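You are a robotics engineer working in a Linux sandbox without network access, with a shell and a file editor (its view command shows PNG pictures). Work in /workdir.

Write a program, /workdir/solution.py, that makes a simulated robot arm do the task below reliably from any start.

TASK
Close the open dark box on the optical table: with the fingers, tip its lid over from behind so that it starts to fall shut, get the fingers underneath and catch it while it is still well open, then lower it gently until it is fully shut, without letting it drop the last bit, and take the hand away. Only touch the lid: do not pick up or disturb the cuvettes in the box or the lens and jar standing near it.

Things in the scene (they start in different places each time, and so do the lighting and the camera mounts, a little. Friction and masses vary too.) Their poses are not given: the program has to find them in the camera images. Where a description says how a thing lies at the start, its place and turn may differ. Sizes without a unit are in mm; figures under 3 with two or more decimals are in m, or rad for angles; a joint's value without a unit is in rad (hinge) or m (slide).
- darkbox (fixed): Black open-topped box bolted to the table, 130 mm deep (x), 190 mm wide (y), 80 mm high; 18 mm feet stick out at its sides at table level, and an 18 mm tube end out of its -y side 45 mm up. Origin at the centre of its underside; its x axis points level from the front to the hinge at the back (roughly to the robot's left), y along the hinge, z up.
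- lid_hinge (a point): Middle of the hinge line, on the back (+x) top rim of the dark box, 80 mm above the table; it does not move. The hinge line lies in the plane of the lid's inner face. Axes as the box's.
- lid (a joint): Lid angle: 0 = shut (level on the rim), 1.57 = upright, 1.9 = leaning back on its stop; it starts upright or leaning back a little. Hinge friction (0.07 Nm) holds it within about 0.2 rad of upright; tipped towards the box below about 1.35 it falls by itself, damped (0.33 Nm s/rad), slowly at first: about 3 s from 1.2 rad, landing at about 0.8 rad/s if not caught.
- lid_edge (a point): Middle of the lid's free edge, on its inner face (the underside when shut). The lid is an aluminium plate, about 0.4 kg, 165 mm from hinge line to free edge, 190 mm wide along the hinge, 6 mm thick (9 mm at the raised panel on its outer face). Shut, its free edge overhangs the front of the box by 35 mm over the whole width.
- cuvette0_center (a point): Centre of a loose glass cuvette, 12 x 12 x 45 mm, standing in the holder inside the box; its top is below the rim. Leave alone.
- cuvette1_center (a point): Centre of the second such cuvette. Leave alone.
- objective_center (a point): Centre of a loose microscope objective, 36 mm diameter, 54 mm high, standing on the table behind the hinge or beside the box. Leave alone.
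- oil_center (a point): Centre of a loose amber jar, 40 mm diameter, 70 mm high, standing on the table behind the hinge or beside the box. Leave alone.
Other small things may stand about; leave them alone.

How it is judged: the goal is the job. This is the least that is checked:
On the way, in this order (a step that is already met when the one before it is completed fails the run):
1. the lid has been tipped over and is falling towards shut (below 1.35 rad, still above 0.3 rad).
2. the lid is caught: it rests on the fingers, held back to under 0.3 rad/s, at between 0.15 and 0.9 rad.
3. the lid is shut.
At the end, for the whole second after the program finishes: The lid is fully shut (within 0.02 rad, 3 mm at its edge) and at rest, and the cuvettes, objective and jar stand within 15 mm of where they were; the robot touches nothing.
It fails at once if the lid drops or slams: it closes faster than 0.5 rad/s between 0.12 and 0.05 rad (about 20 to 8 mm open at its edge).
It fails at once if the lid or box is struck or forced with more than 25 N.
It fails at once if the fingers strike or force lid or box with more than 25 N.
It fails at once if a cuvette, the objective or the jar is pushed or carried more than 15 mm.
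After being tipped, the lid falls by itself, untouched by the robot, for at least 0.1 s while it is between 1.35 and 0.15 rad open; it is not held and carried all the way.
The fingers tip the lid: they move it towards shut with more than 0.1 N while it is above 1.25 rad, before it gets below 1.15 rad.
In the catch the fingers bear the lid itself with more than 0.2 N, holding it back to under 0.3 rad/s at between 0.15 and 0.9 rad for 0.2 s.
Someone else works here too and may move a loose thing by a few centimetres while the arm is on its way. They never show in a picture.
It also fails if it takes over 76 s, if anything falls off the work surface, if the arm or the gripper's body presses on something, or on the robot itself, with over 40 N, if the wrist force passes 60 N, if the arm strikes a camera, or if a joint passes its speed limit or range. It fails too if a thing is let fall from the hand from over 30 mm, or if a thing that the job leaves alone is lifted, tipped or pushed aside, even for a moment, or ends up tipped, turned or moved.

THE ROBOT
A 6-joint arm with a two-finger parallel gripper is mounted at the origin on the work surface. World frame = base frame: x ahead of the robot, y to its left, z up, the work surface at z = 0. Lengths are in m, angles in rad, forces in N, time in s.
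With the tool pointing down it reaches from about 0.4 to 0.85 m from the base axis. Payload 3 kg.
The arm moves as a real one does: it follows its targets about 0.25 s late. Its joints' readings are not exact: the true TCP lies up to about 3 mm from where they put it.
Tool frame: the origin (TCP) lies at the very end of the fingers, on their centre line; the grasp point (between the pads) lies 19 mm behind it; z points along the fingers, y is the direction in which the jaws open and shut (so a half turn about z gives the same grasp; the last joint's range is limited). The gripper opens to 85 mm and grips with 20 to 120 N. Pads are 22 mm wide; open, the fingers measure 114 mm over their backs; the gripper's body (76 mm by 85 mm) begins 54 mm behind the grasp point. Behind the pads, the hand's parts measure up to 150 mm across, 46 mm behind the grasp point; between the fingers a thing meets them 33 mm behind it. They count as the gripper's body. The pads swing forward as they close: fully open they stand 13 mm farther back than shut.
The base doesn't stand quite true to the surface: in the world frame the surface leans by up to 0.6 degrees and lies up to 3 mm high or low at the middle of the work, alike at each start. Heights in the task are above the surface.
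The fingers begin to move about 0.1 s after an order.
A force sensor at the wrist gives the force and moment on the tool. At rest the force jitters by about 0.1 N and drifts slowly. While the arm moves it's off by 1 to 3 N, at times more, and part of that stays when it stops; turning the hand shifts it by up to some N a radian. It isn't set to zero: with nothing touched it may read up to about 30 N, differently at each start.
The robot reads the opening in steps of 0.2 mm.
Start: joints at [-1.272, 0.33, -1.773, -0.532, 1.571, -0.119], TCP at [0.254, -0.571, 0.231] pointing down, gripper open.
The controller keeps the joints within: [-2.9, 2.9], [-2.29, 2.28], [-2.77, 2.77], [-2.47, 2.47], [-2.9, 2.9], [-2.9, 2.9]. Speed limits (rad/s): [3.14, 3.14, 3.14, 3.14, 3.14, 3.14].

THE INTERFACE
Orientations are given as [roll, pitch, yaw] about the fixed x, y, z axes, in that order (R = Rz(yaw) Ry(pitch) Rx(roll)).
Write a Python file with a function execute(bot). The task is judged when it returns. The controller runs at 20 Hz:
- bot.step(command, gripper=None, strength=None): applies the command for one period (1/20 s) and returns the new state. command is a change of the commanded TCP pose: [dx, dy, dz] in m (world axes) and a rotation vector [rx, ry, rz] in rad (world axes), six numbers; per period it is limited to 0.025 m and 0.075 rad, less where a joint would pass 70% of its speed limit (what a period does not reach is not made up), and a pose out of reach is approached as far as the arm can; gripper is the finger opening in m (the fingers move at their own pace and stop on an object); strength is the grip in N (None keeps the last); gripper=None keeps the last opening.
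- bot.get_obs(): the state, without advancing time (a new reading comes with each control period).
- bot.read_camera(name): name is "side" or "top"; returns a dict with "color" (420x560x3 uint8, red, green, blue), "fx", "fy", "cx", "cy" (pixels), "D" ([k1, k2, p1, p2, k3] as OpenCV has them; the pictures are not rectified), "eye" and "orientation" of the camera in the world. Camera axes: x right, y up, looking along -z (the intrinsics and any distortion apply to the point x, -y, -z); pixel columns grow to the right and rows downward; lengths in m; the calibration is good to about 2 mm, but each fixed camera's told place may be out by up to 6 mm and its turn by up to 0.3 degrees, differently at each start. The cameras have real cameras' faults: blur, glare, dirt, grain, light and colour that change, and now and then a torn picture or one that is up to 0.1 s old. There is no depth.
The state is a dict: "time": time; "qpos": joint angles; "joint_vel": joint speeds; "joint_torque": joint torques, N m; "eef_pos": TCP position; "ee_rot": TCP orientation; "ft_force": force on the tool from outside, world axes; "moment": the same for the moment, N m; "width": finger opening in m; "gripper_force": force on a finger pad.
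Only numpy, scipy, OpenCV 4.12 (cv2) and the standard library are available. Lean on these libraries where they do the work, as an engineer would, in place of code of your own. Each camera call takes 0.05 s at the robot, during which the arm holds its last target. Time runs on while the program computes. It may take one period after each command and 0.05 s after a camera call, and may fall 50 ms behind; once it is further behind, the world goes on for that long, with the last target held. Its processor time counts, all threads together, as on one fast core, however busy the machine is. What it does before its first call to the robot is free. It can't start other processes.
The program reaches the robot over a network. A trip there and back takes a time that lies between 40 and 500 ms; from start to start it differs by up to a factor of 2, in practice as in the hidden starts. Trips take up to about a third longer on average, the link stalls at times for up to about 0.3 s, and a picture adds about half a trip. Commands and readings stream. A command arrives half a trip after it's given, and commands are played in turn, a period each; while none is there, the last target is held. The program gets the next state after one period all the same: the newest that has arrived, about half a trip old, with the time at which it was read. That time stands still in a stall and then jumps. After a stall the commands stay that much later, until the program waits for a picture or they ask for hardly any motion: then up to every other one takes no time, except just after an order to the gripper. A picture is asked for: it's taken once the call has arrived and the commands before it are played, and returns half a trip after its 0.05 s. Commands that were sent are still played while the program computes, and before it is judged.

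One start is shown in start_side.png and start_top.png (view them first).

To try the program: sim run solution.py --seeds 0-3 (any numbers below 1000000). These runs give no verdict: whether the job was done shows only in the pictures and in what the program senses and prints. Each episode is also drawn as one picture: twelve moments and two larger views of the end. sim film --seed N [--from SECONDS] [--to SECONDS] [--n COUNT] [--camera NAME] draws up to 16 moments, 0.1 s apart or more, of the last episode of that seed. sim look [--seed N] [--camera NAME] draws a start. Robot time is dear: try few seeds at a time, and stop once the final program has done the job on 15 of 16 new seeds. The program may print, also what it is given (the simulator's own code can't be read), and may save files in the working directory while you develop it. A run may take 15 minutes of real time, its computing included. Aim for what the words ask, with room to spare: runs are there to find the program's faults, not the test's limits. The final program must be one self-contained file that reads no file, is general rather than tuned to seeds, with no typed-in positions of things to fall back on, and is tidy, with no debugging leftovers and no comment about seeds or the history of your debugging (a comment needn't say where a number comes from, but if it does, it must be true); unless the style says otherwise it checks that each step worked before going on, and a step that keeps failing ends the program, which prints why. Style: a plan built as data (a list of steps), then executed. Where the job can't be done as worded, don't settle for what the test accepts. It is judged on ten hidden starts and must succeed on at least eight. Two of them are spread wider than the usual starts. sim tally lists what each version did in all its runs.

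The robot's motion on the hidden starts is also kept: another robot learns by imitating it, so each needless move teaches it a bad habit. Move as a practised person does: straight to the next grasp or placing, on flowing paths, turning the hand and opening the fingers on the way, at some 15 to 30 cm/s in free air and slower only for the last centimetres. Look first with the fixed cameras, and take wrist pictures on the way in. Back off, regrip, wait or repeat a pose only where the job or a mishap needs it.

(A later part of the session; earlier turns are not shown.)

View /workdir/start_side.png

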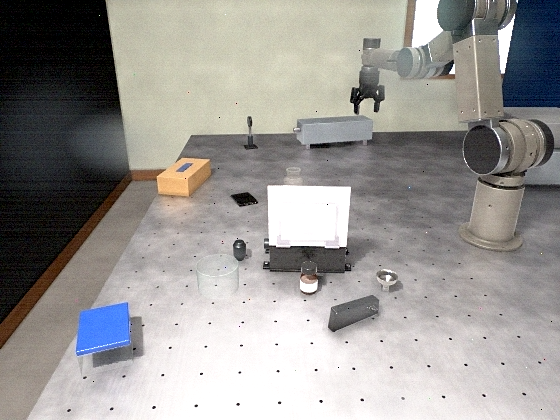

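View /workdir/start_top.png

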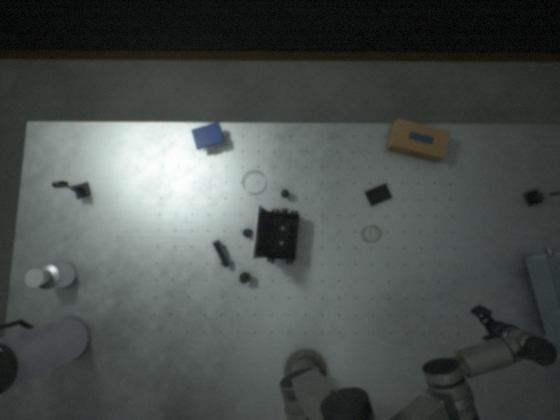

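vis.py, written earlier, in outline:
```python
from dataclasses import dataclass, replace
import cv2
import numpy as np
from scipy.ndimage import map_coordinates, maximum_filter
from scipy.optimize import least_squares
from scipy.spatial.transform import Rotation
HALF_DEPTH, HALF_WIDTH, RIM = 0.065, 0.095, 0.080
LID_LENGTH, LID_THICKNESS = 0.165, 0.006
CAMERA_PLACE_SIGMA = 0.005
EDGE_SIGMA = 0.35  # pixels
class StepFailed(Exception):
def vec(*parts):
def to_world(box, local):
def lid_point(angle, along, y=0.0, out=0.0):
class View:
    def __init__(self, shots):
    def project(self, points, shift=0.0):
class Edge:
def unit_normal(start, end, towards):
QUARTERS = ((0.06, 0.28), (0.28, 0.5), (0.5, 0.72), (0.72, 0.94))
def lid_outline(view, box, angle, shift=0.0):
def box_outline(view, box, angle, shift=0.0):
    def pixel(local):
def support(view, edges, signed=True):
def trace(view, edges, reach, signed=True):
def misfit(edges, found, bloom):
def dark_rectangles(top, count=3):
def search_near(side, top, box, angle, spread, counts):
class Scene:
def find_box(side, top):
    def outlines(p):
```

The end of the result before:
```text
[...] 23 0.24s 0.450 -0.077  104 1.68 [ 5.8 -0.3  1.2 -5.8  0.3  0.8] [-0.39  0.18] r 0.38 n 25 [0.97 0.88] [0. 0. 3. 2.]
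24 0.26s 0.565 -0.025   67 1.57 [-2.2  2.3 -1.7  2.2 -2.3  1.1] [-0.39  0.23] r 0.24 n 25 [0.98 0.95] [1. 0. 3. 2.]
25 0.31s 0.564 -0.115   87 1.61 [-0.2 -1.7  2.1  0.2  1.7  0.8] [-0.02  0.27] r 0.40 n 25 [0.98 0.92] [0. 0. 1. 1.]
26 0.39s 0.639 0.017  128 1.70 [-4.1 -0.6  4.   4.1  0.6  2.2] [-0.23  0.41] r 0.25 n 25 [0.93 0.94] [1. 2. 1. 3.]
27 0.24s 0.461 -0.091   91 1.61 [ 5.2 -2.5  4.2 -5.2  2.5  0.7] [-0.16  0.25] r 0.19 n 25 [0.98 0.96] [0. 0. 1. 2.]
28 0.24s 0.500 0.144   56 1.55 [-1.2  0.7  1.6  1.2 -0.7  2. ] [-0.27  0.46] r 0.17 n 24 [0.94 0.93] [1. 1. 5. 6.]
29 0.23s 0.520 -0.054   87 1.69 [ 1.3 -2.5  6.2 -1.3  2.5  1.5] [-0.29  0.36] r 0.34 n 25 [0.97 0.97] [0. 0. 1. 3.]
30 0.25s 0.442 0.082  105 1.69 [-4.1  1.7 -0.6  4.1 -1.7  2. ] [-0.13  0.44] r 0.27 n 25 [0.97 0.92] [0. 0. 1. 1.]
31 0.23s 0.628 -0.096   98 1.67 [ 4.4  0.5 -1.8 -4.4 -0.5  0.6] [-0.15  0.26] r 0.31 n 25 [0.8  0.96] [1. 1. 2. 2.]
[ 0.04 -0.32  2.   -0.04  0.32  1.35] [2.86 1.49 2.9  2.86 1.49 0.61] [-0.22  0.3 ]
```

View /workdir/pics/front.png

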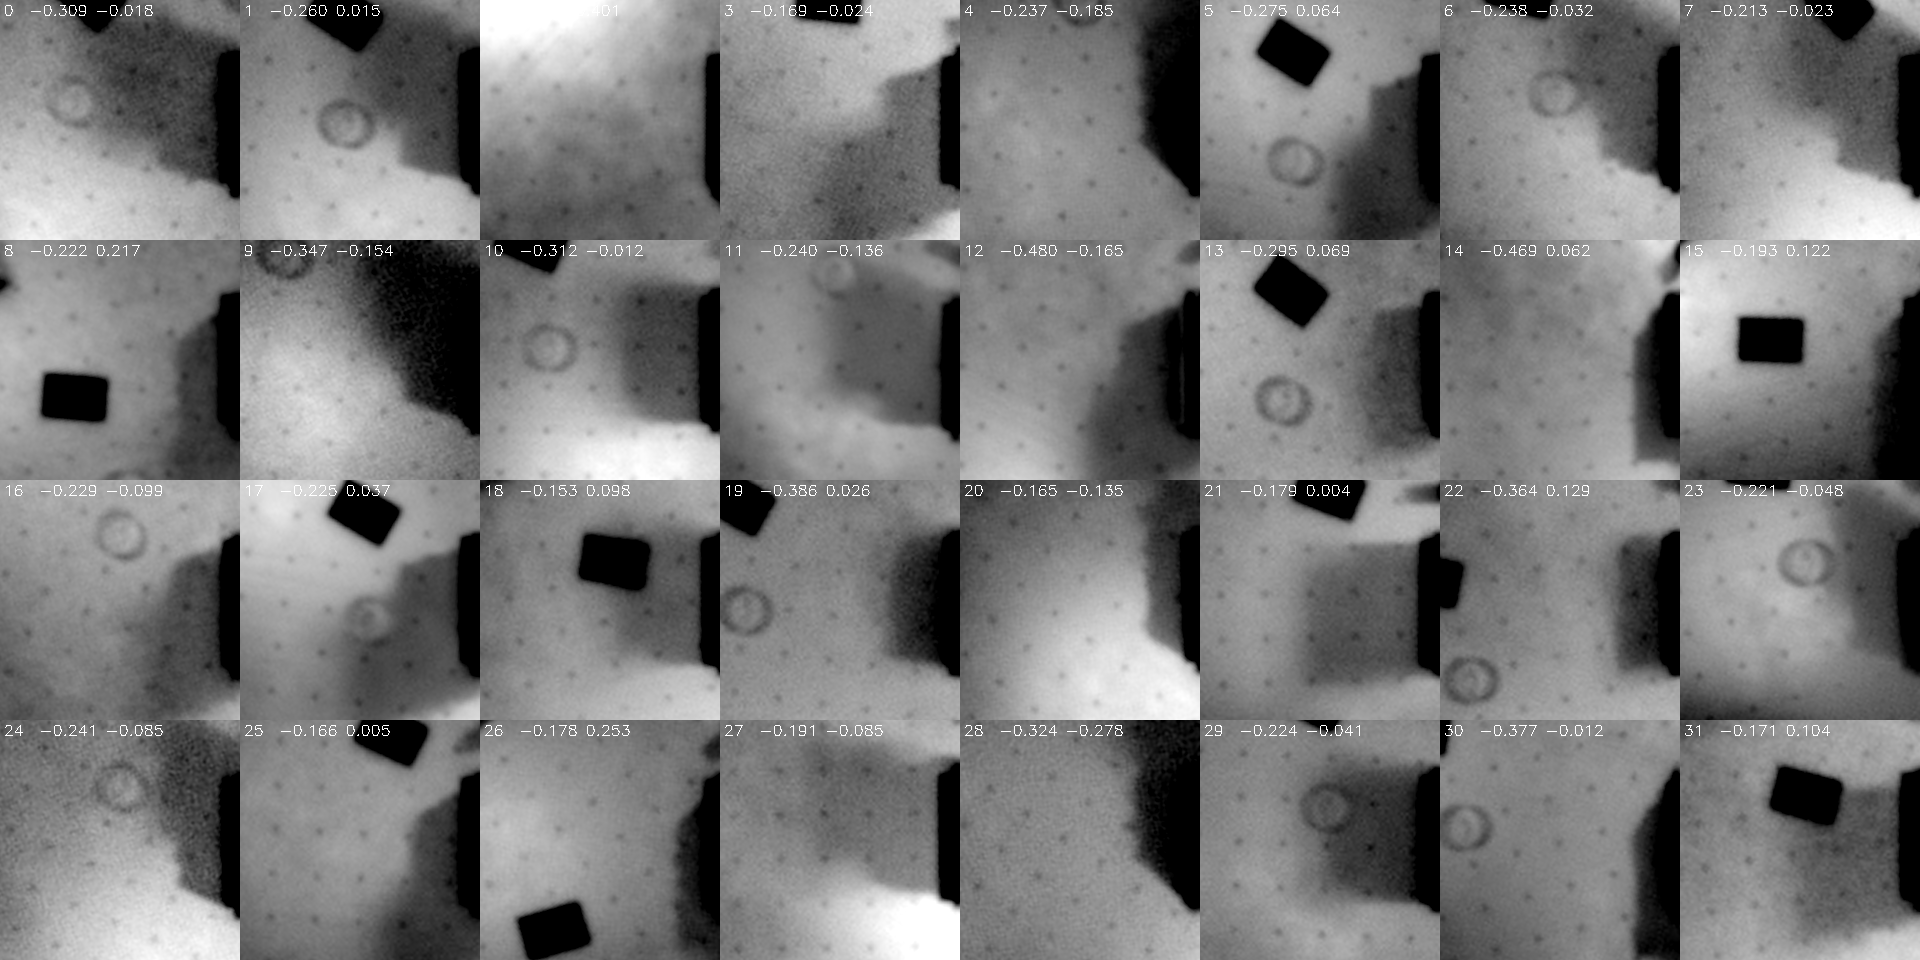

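```bash
cd /workdir; cat > mot0.py <<'E'

from scipy.interpolate import CubicSpline, PchipInterpolator
PERIOD=0.05
ACCEL=1.5
PAD=0.011
def axes(pitch):
    return vec(np.cos(pitch),0,-np.sin(pitch)), vec(np.sin(pitch),0,np.cos(pitch))
def hand_rot(box,pitch):
    return Rotation.from_euler("ZY",[box[2],np.pi/2+pitch])
def behind(angle,y,depth,gap,pitch):
    a,n=axes(pitch); return lid_point(angle,LID_LENGTH,y,LID_THICKNESS)+depth*a+(PAD+gap)*n
def under(angle,y,depth,gap,pitch):
    a,n=axes(pitch); return lid_point(angle,LID_LENGTH,y)+depth*a-(PAD+gap)*n
class Arm:
    def __init__(s,bot):
        s.bot=bot; s.state=bot.get_obs(); s.pos=np.array(s.state['eef_pos']); s.rot=Rotation.from_euler('xyz',s.state['ee_rot'])
    def follow(s,way):
        P=np.array([s.pos]+[w[0] for w in way]); rots=Rotation.concatenate([s.rot]+[w[1] for w in way])
        V=np.array([way[0][2]]+[w[2] for w in way])
        k=np.r_[0,np.cumsum(np.linalg.norm(np.diff(P,axis=0),axis=1))]
        curve=PchipInterpolator(k,np.c_[P,(rots*s.rot.inv()).as_rotvec()])
        u=np.linspace(0,k[-1],int(k[-1]/.001)+3); X=curve(u)
        ds=np.linalg.norm(np.diff(X[:,:3],axis=0),axis=1)
        T=np.diff(X[:,:3],axis=0)/ds[:,None]
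        bend=np.linalg.norm(np.diff(T,axis=0),axis=1)/ds[1:]
        v=V[np.clip(np.searchsorted(k,u),1,len(k)-1)]
        v[1:-1]=np.minimum(v[1:-1],np.sqrt(2.5/(bend+1e-6))); v[0]=v[-1]=0
        for i in range(1,len(v)): v[i]=min(v[i],np.sqrt(v[i-1]**2+2*ACCEL*ds[i-1]))
        for i in range(len(v)-2,-1,-1): v[i]=min(v[i],np.sqrt(v[i+1]**2+2*ACCEL*ds[i]))
        t=np.r_[0,np.cumsum(2*ds/(v[1:]+v[:-1]))]
        n=int(np.ceil(t[-1]/PERIOD)); X=curve(np.interp(np.arange(1,n+1)*PERIOD,t,u)); r0=s.rot
        R=Rotation.from_rotvec(X[:,3:])*r0
        for i,x in enumerate(X):
            s.state=s.bot.step(np.r_[x[:3]-s.pos,(R[i]*s.rot.inv()).as_rotvec()],gripper=0.004); s.pos=x[:3]; s.rot=R[i]
    def hold(s,T):
        for _ in range(round(T/PERIOD)): s.state=s.bot.step(np.zeros(6))
def run(bot):
    arm=Arm(bot)
    sc=find_box(View([bot.read_camera('side')]),View([bot.read_camera('top')])); b=sc.box; th=sc.angle
    bot.note['scene']=(sc.box,sc.angle,sc.side_shift,sc.side_bloom)
    print(b,th)
    A,B=np.radians(65),np.radians(55); y=0
    W=lambda p,pitch,v:(to_world(b,p),hand_rot(b,pitch),v)
    way=[W(behind(th,y,-.045,-.045,A),A,.3),W(behind(th,y,-.012,.012,A),A,.3),W(behind(th,y,.024,.022,A),A,.2),W(behind(th,y,.028,0,A),A,.12)]
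    way+=[W(behind(a,y,d,0,A),A,.12) for a,d in zip(np.linspace(th,1.22,4)[1:],(.026,.023,.018))]
    way+=[W(behind(1.2,y,-.012,0,A),A,.25),W(lid_point(.95,.195,y),A-.05,.3),W(under(.6,y,-.022,.012,B),B,.3),W(under(.6,y,.03,0,B),B,.25)]
    arm.follow(way); bot.mark('under')
    arm.hold(2.5); bot.read_camera('side');bot.read_camera('top'); bot.mark('lower')
    way=[W(under(a,y,.03,0,B),B,v) for a,v in ((.45,.055),(.3,.055),(.15,.04),(0,.03))]+[W(under(0,y,.028,.012,B),B,.018)]
    arm.follow(way); bot.mark('down'); bot.read_camera('side'); arm.hold(.6)
    arm.follow([W(under(0,y,-.02,.012,B),B,.15),W(under(0,y,-.1,0,B),B,.25)]); arm.hold(.5); bot.read_camera('side');bot.read_camera('top')
E
cat > wrap.py <<'E'

import pickle,time
class Log:
    def __init__(s,bot): s.b=bot; s.steps=[]; s.pics=[]; s.marks=[]; s.note={}; s.o0=bot.get_obs()
    def get_obs(s): return s.b.get_obs()
    def step(s,c,gripper=None,strength=None):
        o=s.b.step(c,gripper,strength); s.steps.append((np.array(c),o)); return o
    def read_camera(s,n):
        c=s.b.read_camera(n); s.pics.append((n,len(s.steps),s.b.get_obs()['time'],c)); return c
    def mark(s,m): s.marks.append((m,len(s.steps)))
def execute(bot):
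    L=Log(bot)
    try: run(L)
    finally:
        name='/workdir/data/r_%d.pkl'%time.time_ns(); print(name)
        pickle.dump(dict(steps=L.steps,pics=L.pics,marks=L.marks,note=L.note,o0=L.o0),open(name,'wb'))
E
cat vis.py mot0.py wrap.py > dev.py; sim run dev.py --seeds 0-1; ls pics
```

```text
seed 0: ran (15.44 s, 0.22 s of it while the program computed)
  peaks (forces smoothed over 0.04 s; joint_speed as a share of its limit): {'wrist_N': 10.65, 'joint_speed': 0.24}
  printed:
    [ 0.61164774 -0.02748416  1.38812875] 1.6103230749726927
    /workdir/data/r_1799215433139180801.pkl
seed 1: ran (16.68 s, 0.3 s of it while the program computed)
  peaks (forces smoothed over 0.04 s; joint_speed as a share of its limit): {'wrist_N': 10.02, 'joint_speed': 0.28}
  printed:
    [0.58067002 0.22598093 2.42283748] 1.5969826326327663
    /workdir/data/r_1799215435338408149.pkl
seed 0 drawn, picture: /workdir/pics/film_34_0.png
seed 1 drawn, picture: /workdir/pics/film_34_1.png
2 run
film_34_0.png
film_34_1.png
fit0.png
fit1.png
front.png
look_1.png
look_2.png
m_side0.png
m_side1.png
m_top0.png
m_top1.png
z.png
```

View /workdir/pics/film_34_0.png

View /workdir/pics/film_34_1.png

```bash
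cd /workdir; python3 -c "import matplotlib; print(1)"; cat > pl.py <<'E'
import pickle,sys,numpy as np
from vis import *
np.set_printoptions(precision=2,suppress=True,linewidth=220)
d=pickle.load(open(sys.argv[1],'rb')); b=d['note']['scene'][0]
Rb=Rotation.from_euler('z',b[2]).as_matrix(); cmd=d['o0']['eef_pos']+np.cumsum([c[:3] for c,o in d['steps']],0)
loc=lambda p:((p-[b[0],b[1],0])@Rb*1000).round(1)
print(d['marks'],[(p[0],p[1],p[2]) for p in d['pics']])
for i,(c,o) in enumerate(d['steps']):
    if i%int(sys.argv[2])==0: print(i,'%.2f'%o['time'],loc(cmd[i]),loc(o['eef_pos']),(o['ft_force']-d['o0']['ft_force'])@Rb,o['qpos'])
E
python3 pl.py data/r_1799215433139180801.pkl 2
```

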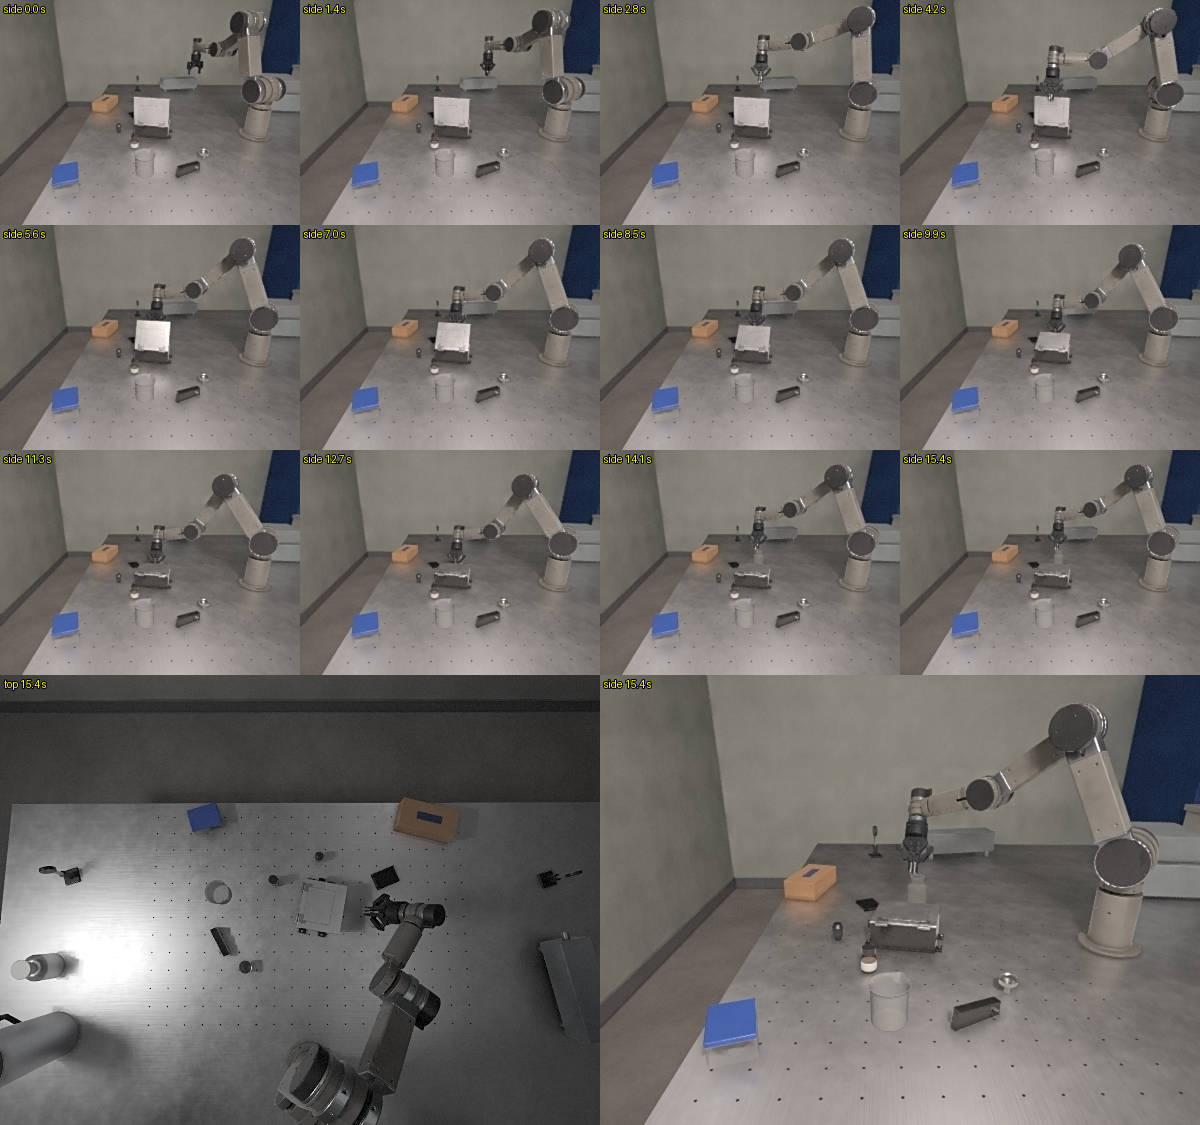

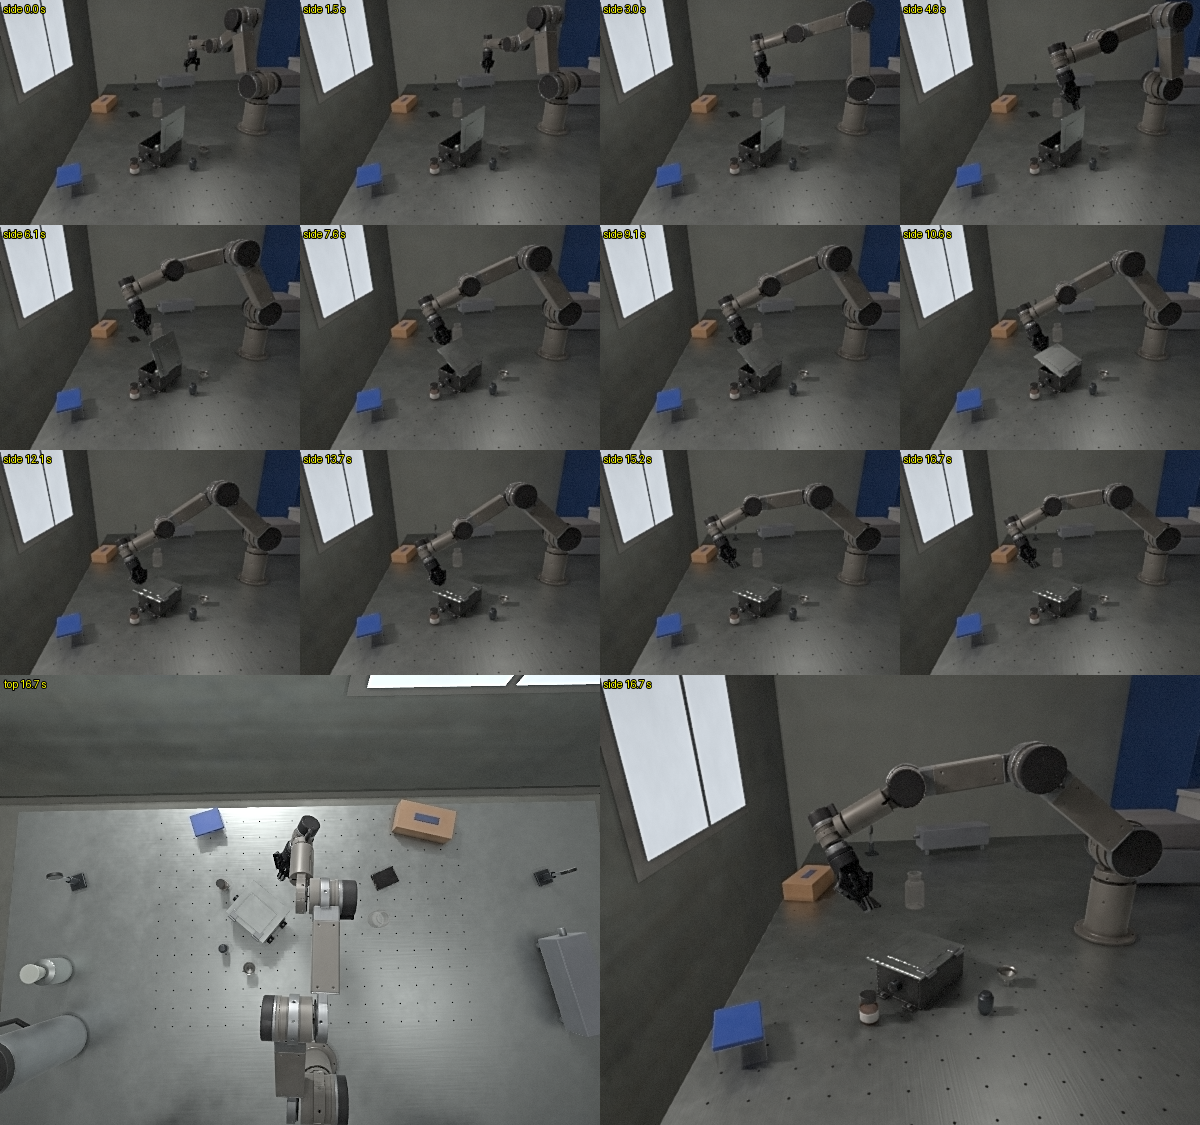

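```text
[('under', 95), ('lower', 145), ('down', 208)] [('side', 0, 0.1583), ('top', 0, 0.375), ('side', 145, 8.1), ('top', 145, 8.3083), ('side', 208, 11.7417), ('side', 246, 13.8667), ('top', 246, 14.0917)]
0 0.66 [-598.1  252.2  231. ] [-599.5  253.4  230.7] [-0.03  0.08  0.01] [-1.27  0.33 -1.77 -0.53  1.57 -0.12]
2 0.72 [-586.6  242.8  233.3] [-599.5  253.4  230.7] [0.06 0.   0.07] [-1.27  0.33 -1.77 -0.53  1.57 -0.12]
4 0.84 [-564.8  225.6  237.5] [-599.5  253.4  230.7] [-0.05 -0.08 -0.28] [-1.27  0.33 -1.77 -0.53  1.57 -0.12]
6 0.94 [-541.   207.8  241.6] [-598.4  253.1  230.4] [-1.47  0.79  0.18] [-1.27  0.33 -1.77 -0.53  1.57 -0.11]
8 1.06 [-516.7  190.6  245.4] [-587.9  246.   231.1] [-0.26  0.89 -0.14] [-1.25  0.32 -1.77 -0.5   1.57 -0.07]
10 1.14 [-491.9  174.   248.9] [-575.4  235.5  233.7] [ 0.24 -0.17  0.22] [-1.23  0.31 -1.76 -0.46  1.58 -0.03]
12 1.26 [-466.7  158.1  252.1] [-554.3  218.8  237.5] [-0.26  0.15  0.2 ] [-1.19  0.3  -1.74 -0.41  1.59  0.05]
14 1.35 [-441.1  142.8  255. ] [-535.3  204.5  240.6] [ 0.3  -0.02 -0.65] [-1.16  0.29 -1.73 -0.36  1.6   0.11]
16 1.44 [-415.   128.2  257.6] [-514.5  189.7  243.8] [-0.98 -0.88  0.31] [-1.13  0.28 -1.72 -0.32  1.62  0.18]
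18 1.55 [-388.5  114.3  259.9] [-488.6  172.3  247.3] [ 0.29 -0.74  0.84] [-1.08  0.27 -1.7  -0.27  1.64  0.26]
20 1.63 [-361.7  101.1  262. ] [-467.9  159.2  249.9] [-0.21 -1.2   1.61] [-1.05  0.26 -1.69 -0.23  1.65  0.32]
22 1.73 [-334.4   88.7  263.8] [-442.5  144.   252.8] [ 0.4  -1.76  0.84] [-1.01  0.25 -1.68 -0.2   1.68  0.4 ]
24 1.82 [-306.8   77.   265.4] [-418.7  130.6  255.2] [-0.13 -1.42  1.14] [-0.97  0.25 -1.67 -0.17  1.7   0.47]
26 1.93 [-278.9   66.1  266.7] [-390.1  115.5  257.7] [-0.12 -2.38  1.43] [-0.93  0.24 -1.67 -0.15  1.73  0.54]
28 2.05 [-250.7   56.   267.8] [-358.8  100.1  260.1] [-0.12 -2.62  1.11] [-0.88  0.23 -1.67 -0.13  1.76  0.62]
30 2.15 [-222.2   46.7  268.7] [-332.    87.2  262.8] [-0.05 -1.3   0.73] [-0.84  0.23 -1.67 -0.12  1.78  0.69]
32 2.25 [-193.4   38.2  269.4] [-305.4   74.3  266.5] [-0.59 -2.43  1.95] [-0.8   0.22 -1.67 -0.12  1.81  0.76]
34 2.35 [-164.4   30.4  270. ] [-277.5   63.2  268.7] [-0.66 -2.37  1.42] [-0.76  0.22 -1.67 -0.12  1.83  0.83]
36 2.43 [-135.3   23.5  270.4] [-253.2   56.1  268.4] [-0.34 -2.29  0.27] [-0.72  0.22 -1.68 -0.12  1.86  0.88]
38 2.55 [-105.9   17.4  270.7] [-220.    45.   269.6] [-0.85 -2.3   1.47] [-0.67  0.21 -1.69 -0.14  1.88  0.96]
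40 2.66 [-76.4  12.1 270.9] [-188.9   35.8  270.3] [-0.77 -2.6   1.55] [-0.62  0.21 -1.71 -0.16  1.91  1.03]
42 2.76 [-46.7   7.7 271. ] [-159.9   28.1  270.8] [ 0.19 -3.12  0.77] [-0.58  0.21 -1.72 -0.19  1.93  1.09]
44 2.86 [-16.9   4.  271. ] [-130.8   21.2  271.7] [-1.33 -2.73  1.76] [-0.53  0.21 -1.73 -0.22  1.95  1.15]
46 2.95 [ 12.9   1.1 271. ] [-103.8   15.6  273.3] [-0.83 -3.08  1.87] [-0.49  0.21 -1.74 -0.24  1.96  1.21]
48 3.06 [ 42.9  -0.6 270.7] [-71.9   9.8 276.2] [-0.95 -2.84  2.81] [-0.44  0.21 -1.75 -0.28  1.97  1.28]
50 3.13 [ 72.8  -0.3 268.5] [-49.6   6.3 276.9] [-1.   -2.52  1.71] [-0.4   0.21 -1.76 -0.31  1.98  1.32]
52 3.26 [ 95.7  -0.  264.4] [-12.4   1.7 277.1] [-0.82 -3.26  1.91] [-0.34  0.22 -1.77 -0.36  1.99  1.39]
54 3.35 [110.6  -0.  251.3] [ 15.   -0.6 276.9] [-2.02 -2.73  2.05] [-0.3   0.23 -1.77 -0.39  2.    1.44]
56 3.43 [117.6  -0.  236.5] [ 39.5  -1.8 275.8] [-0.73 -2.69  2.61] [-0.26  0.25 -1.78 -0.43  2.    1.49]
58 3.55 [109.9   0.  227.9] [ 70.   -2.3 271.8] [-1.04 -3.16  1.69] [-0.21  0.26 -1.79 -0.48  2.    1.55]
60 3.66 [ 98.8  -0.  223.9] [ 91.1  -2.4 262.7] [-0.52 -2.43  1.58] [-0.17  0.29 -1.8  -0.53  2.    1.58]
62 3.76 [ 86.8  -0.  225.1] [102.1  -2.2 251.8] [-0.12 -2.97  1.93] [-0.15  0.31 -1.82 -0.58  2.    1.6 ]
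64 3.85 [ 74.9  -0.  226. ] [104.1  -1.9 242.9] [-1.41 -3.23  1.86] [-0.15  0.32 -1.83 -0.61  2.    1.61]
66 3.96 [ 62.9   0.  226.1] [103.2  -0.2 234.6] [ 0.13 -2.49  1.29] [-0.15  0.33 -1.85 -0.63  2.    1.6 ]
68 4.05 [ 50.9   0.  226.1] [ 96.1   0.  230.8] [-0.6  -2.67  1.65] [-0.17  0.34 -1.85 -0.63  2.    1.59]
70 4.15 [ 38.9   0.  225.6] [ 85.6  -1.5 229. ] [ 1.24 -1.33  6.94] [-0.18  0.34 -1.86 -0.63  2.01  1.57]
72 4.26 [ 28.4  -0.  227.2] [ 72.3  -1.2 225.4] [ 0.29 -4.14  5.2 ] [-0.21  0.33 -1.86 -0.61  2.01  1.54]
74 4.36 [ 21.3   0.  244.4] [ 59.9  -0.6 224.7] [ 0.71 -2.95  0.67] [-0.23  0.33 -1.86 -0.6   2.01  1.52]
76 4.45 [ 13.1   0.  251.4] [ 48.8  -0.4 225. ] [ 0.79 -3.2   0.88] [-0.24  0.32 -1.86 -0.58  2.01  1.5 ]
78 4.56 [ -6.9  -0.  249.1] [ 37.3   2.  226. ] [ 0.44 -2.87 -0.15] [-0.26  0.31 -1.86 -0.56  2.01  1.48]
80 4.66 [-36.   -0.  242.6] [ 28.3   2.8 233.1] [-0.64 -3.    1.6 ] [-0.28  0.29 -1.85 -0.52  2.01  1.47]
82 4.75 [-63.2   0.  230.4] [ 19.    2.6 239.6] [-0.88 -2.63  2.68] [-0.29  0.28 -1.84 -0.49  2.01  1.45]
84 4.85 [-85.4  -0.  210.4] [  2.4   2.6 241.5] [-0.88 -2.94  1.87] [-0.32  0.28 -1.83 -0.46  2.01  1.42]
86 4.92 [-101.1   -0.   186. ] [-13.5   2.5 240.6] [-0.31 -2.99  2.05] [-0.35  0.28 -1.82 -0.43  2.01  1.38]
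88 5.05 [-97.4   0.  165.5] [-43.1   1.8 235.8] [-1.33 -2.68  2.77] [-0.41  0.28 -1.81 -0.4   2.04  1.31]
90 5.15 [-77.9  -0.  150.3] [-65.8   1.7 221.8] [-2.26 -1.41  1.64] [-0.46  0.31 -1.81 -0.39  2.07  1.25]
92 5.26 [-64.7  -0.  143.2] [-84.6   1.8 202. ] [-2.85 -2.11  1.26] [-0.5   0.35 -1.81 -0.39  2.1   1.2 ]
94 5.35 [-63.   -0.  142.3] [-89.9   0.4 186. ] [-2.56 -3.06  2.96] [-0.51  0.38 -1.82 -0.42  2.12  1.18]
96 5.46 [-63.   -0.  142.3] [-87.    0.3 168. ] [-2.69 -2.21  1.93] [-0.51  0.42 -1.85 -0.48  2.13  1.18]
98 5.54 [-63.   -0.  142.3] [-81.6   0.3 158.3] [-1.14 -2.7   2.12] [-0.51  0.43 -1.87 -0.52  2.14  1.19]
100 5.64 [-63.   -0.  142.3] [-75.8   0.3 151.7] [-1.36 -2.34  2.1 ] [-0.5   0.45 -1.88 -0.55  2.14  1.2 ]
102 5.76 [-63.   -0.  142.3] [-70.2   0.  147.3] [-1.38 -2.87  2.31] [-0.49  0.46 -1.89 -0.57  2.15  1.2 ]
104 5.85 [-63.   -0.  142.3] [-67.3   0.  145.3] [-1.25 -2.83  2.19] [-0.49  0.46 -1.89 -0.58  2.15  1.21]
106 5.96 [-63.   -0.  142.3] [-65.2   0.  144. ] [-1.16 -2.79  2.27] [-0.48  0.46 -1.89 -0.58  2.15  1.21]
108 6.06 [-63.   -0.  142.3] [-64.2   0.  143.4] [-1.19 -2.81  2.37] [-0.48  0.46 -1.89 -0.58  2.15  1.21]
110 6.16 [-63.   -0.  142.3] [-63.7  -0.  143.1] [-1.18 -2.69  2.35] [-0.48  0.47 -1.89 -0.58  2.15  1.21]
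112 6.25 [-63.   -0.  142.3] [-63.4  -0.  143. ] [-1.27 -2.66  2.38] [-0.48  0.47 -1.89 -0.58  2.15  1.21]
114 6.35 [-63.   -0.  142.3] [-63.3  -0.  142.9] [-1.2  -2.76  2.48] [-0.48  0.47 -1.89 -0.59  2.15  1.21]
116 6.45 [-63.   -0.  142.3] [-63.3  -0.  142.9] [-1.23 -2.71  2.32] [-0.48  0.47 -1.89 -0.59  2.15  1.21]
118 6.56 [-63.   -0.  142.3] [-63.2  -0.  142.9] [-1.39 -2.78  2.24] [-0.48  0.47 -1.89 -0.59  2.15  1.21]
120 6.64 [-63.   -0.  142.3] [-63.2  -0.1 142.9] [-1.34 -2.84  2.45] [-0.48  0.47 -1.89 -0.59  2.15  1.21]
122 6.75 [-63.   -0.  142.3] [-63.2  -0.1 142.8] [-1.14 -2.87  2.55] [-0.48  0.47 -1.89 -0.59  2.15  1.21]
124 6.86 [-63.   -0.  142.3] [-63.2  -0.1 142.8] [-1.31 -2.56  2.33] [-0.48  0.47 -1.89 -0.59  2.15  1.21]
126 6.95 [-63.   -0.  142.3] [-63.2  -0.1 142.8] [-1.2  -2.68  2.47] [-0.48  0.47 -1.89 -0.59  2.15  1.21]
128 7.06 [-63.   -0.  142.3] [-63.2  -0.1 142.8] [-1.21 -2.78  2.33] [-0.48  0.47 -1.89 -0.59  2.15  1.21]
130 7.15 [-63.   -0.  142.3] [-63.2  -0.1 142.8] [-1.3  -2.66  2.22] [-0.48  0.47 -1.89 -0.59  2.15  1.21]
132 7.23 [-63.   -0.  142.3] [-63.2  -0.1 142.8] [-1.22 -2.79  2.41] [-0.48  0.47 -1.89 -0.59  2.15  1.21]
134 7.35 [-63.   -0.  142.3] [-63.2  -0.1 142.8] [-1.01 -2.81  2.5 ] [-0.48  0.47 -1.89 -0.59  2.15  1.21]
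136 7.45 [-63.   -0.  142.3] [-63.2  -0.1 142.8] [-1.27 -2.87  2.46] [-0.48  0.47 -1.89 -0.59  2.15  1.21]
138 7.56 [-63.   -0.  142.3] [-63.2  -0.  142.8] [-1.69 -2.93  1.28] [-0.48  0.47 -1.89 -0.59  2.15  1.21]
140 7.66 [-63.   -0.  142.3] [-63.2  -0.1 142.8] [-1.66 -2.9   0.96] [-0.48  0.47 -1.89 -0.59  2.15  1.21]
142 7.76 [-63.   -0.  142.3] [-63.2  -0.1 142.8] [-1.7  -2.94  0.89] [-0.48  0.47 -1.89 -0.59  2.15  1.21]
144 7.86 [-63.   -0.  142.3] [-63.2  -0.1 142.8] [-1.87 -2.86  0.95] [-0.48  0.47 -1.89 -0.59  2.15  1.21]
146 8.40 [-65.5  -0.  138.5] [-63.2  -0.1 142.8] [-1.91 -2.97  0.91] [-0.48  0.47 -1.89 -0.59  2.15  1.21]
148 8.51 [-68.4  -0.  133.9] [-63.2  -0.1 142.8] [-1.73 -2.93  0.87] [-0.48  0.47 -1.89 -0.59  2.15  1.21]
150 8.61 [-71.1  -0.  129.1] [-63.3  -0.1 142.1] [-2.96 -2.01  2.39] [-0.48  0.47 -1.89 -0.59  2.15  1.21]
152 8.71 [-73.7  -0.  124.3] [-63.4  -0.5 140. ] [-3.22 -2.58  2.99] [-0.48  0.47 -1.89 -0.59  2.15  1.21]
154 8.81 [-76.1  -0.  119.3] [-63.5  -0.  136.3] [-1.95 -2.93  2.41] [-0.48  0.48 -1.89 -0.6   2.15  1.21]
156 8.91 [-78.4  -0.  114.3] [-66.1  -0.  132.3] [-1.57 -2.67  2.2 ] [-0.49  0.49 -1.9  -0.6   2.15  1.2 ]
158 8.99 [-80.5   0.  109.2] [-68.9  -0.2 128.8] [-1.67 -2.59  2.57] [-0.49  0.5  -1.9  -0.61  2.15  1.2 ]
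160 9.11 [-82.4   0.  104.1] [-72.7  -0.3 123.5] [-1.59 -2.37  2.07] [-0.5   0.51 -1.9  -0.62  2.15  1.19]
162 9.21 [-84.1  -0.   98.9] [-75.8  -0.3 118.5] [-1.97 -2.49  1.74] [-0.5   0.52 -1.9  -0.63  2.15  1.19]
164 9.30 [-85.4  -0.   94.7] [-78.3  -0.2 113.9] [-1.58 -2.82  1.8 ] [-0.51  0.53 -1.9  -0.64  2.15  1.18]
166 9.40 [-86.4   0.   90.8] [-80.7  -0.2 108.7] [-1.58 -2.57  2.24] [-0.51  0.54 -1.9  -0.65  2.15  1.18]
168 9.45 [-87.4  -0.   87. ] [-81.7  -0.2 106.1] [-1.43 -2.96  2.12] [-0.51  0.55 -1.9  -0.66  2.14  1.18]
170 9.60 [-88.4   0.   83.1] [-84.3  -0.2  99. ] [-2.23 -3.63  2.46] [-0.51  0.56 -1.9  -0.67  2.14  1.17]
172 9.71 [-89.2  -0.   79.1] [-85.7  -0.1  94.9] [-2.42 -3.29  1.69] [-0.52  0.57 -1.9  -0.68  2.14  1.17]
174 9.80 [-89.8  -0.   75.2] [-86.6  -0.1  91.7] [-2.61 -3.24  2.1 ] [-0.52  0.58 -1.91 -0.69  2.14  1.17]
176 9.90 [-90.1  -0.   71.8] [-87.6  -0.1  88.1] [-3.14 -2.91  2.06] [-0.52  0.59 -1.91 -0.7   2.14  1.17]
178 9.99 [-90.4  -0.   68.8] [-88.5  -0.1  84.6] [-2.95 -2.95  1.91] [-0.52  0.59 -1.91 -0.7   2.14  1.17]
180 10.11 [-90.5   0.   65.8] [-89.5  -0.1  80.1] [-4.66 -3.35  2.39] [-0.52  0.6  -1.91 -0.71  2.14  1.16]
182 10.21 [-90.6  -0.   62.8] [-90.2  -0.1  76.5] [-6.15 -3.05  2.31] [-0.52  0.61 -1.91 -0.72  2.14  1.16]
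184 10.31 [-90.8   0.   59.8] [-90.8  -0.1  73.1] [-8.02 -3.3   2.52] [-0.52  0.62 -1.91 -0.73  2.14  1.16]
186 10.40 [-90.9   0.   56.8] [-91.2  -0.1  70.1] [-8.63 -2.99  2.71] [-0.52  0.63 -1.91 -0.74  2.14  1.16]
188 10.51 [-91.1  -0.   53.9] [-91.7  -0.1  66.8] [-10.13  -3.2    2.79] [-0.52  0.64 -1.91 -0.75  2.14  1.16]
190 10.59 [-91.4   0.   50.9] [-92.   -0.1  64.2] [-10.79  -3.3    2.8 ] [-0.53  0.64 -1.91 -0.75  2.14  1.16]
192 10.71 [-92.1  -0.   48.5] [-92.3  -0.1  60.7] [-11.93  -3.31   2.67] [-0.53  0.65 -1.91 -0.76  2.14  1.16]
194 10.78 [-93.4   0.   47.2] [-92.5  -0.1  58.4] [-12.32  -2.98   2.43] [-0.53  0.66 -1.91 -0.77  2.14  1.16]
196 10.91 [-95.   -0.   46.3] [-92.8  -0.1  54.7] [-11.21  -3.98   1.96] [-0.53  0.67 -1.91 -0.78  2.14  1.16]
198 11.00 [-96.6  -0.   45.6] [-93.   -0.1  52.2] [-8.54 -4.61  1.34] [-0.53  0.67 -1.91 -0.78  2.14  1.16]
200 11.11 [-98.3   0.   45. ] [-93.2   0.2  49.7] [-3.06 -4.34  1.23] [-0.53  0.68 -1.91 -0.79  2.14  1.16]
202 11.20 [-100.1   -0.    44.5] [-93.6   0.7  47.8] [-1.31 -2.78  1.19] [-0.53  0.68 -1.91 -0.79  2.14  1.16]
204 11.29 [-101.7   -0.    44.1] [-94.5   1.2  46.5] [-1.65 -2.64  1.28] [-0.53  0.68 -1.91 -0.79  2.14  1.15]
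206 11.41 [-102.6   -0.    43.9] [-96.    1.7  45.2] [-1.5  -2.92  2.17] [-0.53  0.69 -1.91 -0.79  2.14  1.15]
208 11.79 [-102.8   -0.    43.9] [-101.9   -0.3   45. ] [-1.28 -2.84  2.06] [-0.54  0.69 -1.9  -0.79  2.14  1.14]
210 11.86 [-102.8   -0.    43.9] [-102.2   -0.3   44.9] [-1.18 -2.74  2.55] [-0.54  0.69 -1.9  -0.78  2.14  1.14]
212 11.98 [-102.8   -0.    43.9] [-102.8   -0.2   44.6] [-1.27 -2.92  2.39] [-0.54  0.69 -1.9  -0.78  2.14  1.14]
214 12.08 [-102.8   -0.    43.9] [-102.9   -0.1   44.6] [-1.31 -2.79  2.39] [-0.54  0.69 -1.9  -0.78  2.14  1.14]
216 12.18 [-102.8   -0.    43.9] [-102.9   -0.1   44.5] [-1.17 -2.78  2.37] [-0.54  0.69 -1.9  -0.78  2.14  1.14]
218 12.29 [-102.8   -0.    43.9] [-102.9   -0.1   44.5] [-1.26 -2.69  2.35] [-0.54  0.69 -1.9  -0.78  2.14  1.14]
220 12.39 [-103.9   -0.    45.4] [-103.    -0.1   44.5] [-1.16 -2.86  2.38] [-0.54  0.69 -1.9  -0.78  2.14  1.14]
222 12.47 [-111.9    0.    55.8] [-103.    -0.1   44.5] [-1.17 -2.68  2.51] [-0.54  0.69 -1.9  -0.78  2.14  1.14]
224 12.57 [-120.6    0.    68. ] [-103.    -0.1   44.5] [-0.9  -2.79  2.32] [-0.54  0.69 -1.9  -0.78  2.14  1.14]
226 12.68 [-128.7    0.    80.6] [-104.4    1.4   43.5] [-0.99 -2.55  1.08] [-0.55  0.69 -1.9  -0.77  2.14  1.14]
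228 12.79 [-138.8    0.    97.8] [-109.8    1.5   50.1] [-0.83 -2.37  2.06] [-0.55  0.67 -1.89 -0.74  2.13  1.13]
230 12.89 [-150.5    0.   119.9] [-116.8    1.    60.1] [-1.44 -2.46  2.03] [-0.56  0.65 -1.88 -0.7   2.13  1.12]
232 12.97 [-160.8   -0.   142. ] [-123.4    0.8   69.8] [-1.27 -3.21  2.27] [-0.57  0.63 -1.87 -0.66  2.13  1.11]
234 13.09 [-165.9    0.   154.5] [-134.3    0.4   87.6] [-0.84 -2.96  1.83] [-0.59  0.59 -1.84 -0.59  2.12  1.09]
236 13.19 [-166.4    0.   155.6] [-144.8   -0.1  106.4] [-1.04 -2.77  2.53] [-0.6   0.55 -1.82 -0.51  2.12  1.07]
238 13.29 [-166.4    0.   155.6] [-154.1   -0.4  125.1] [-1.53 -2.95  2.37] [-0.62  0.52 -1.79 -0.45  2.12  1.06]
240 13.38 [-166.4    0.   155.6] [-159.5   -0.3  136.8] [-1.14 -2.77  2.71] [-0.63  0.5  -1.77 -0.4   2.11  1.05]
242 13.49 [-166.4    0.   155.6] [-163.6    0.1  146.2] [-1.31 -2.22  2.48] [-0.63  0.49 -1.75 -0.37  2.11  1.04]
244 13.59 [-166.4    0.   155.6] [-165.1    0.2  150.8] [-1.37 -2.86  2.27] [-0.63  0.48 -1.75 -0.36  2.11  1.04]
Traceback (most recent call last):
  File "<string>", line 1, in <module>
    import matplotlib; print(1)
    ^^^^^^^^^^^^^^^^^
ModuleNotFoundError: No module named 'matplotlib'
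```

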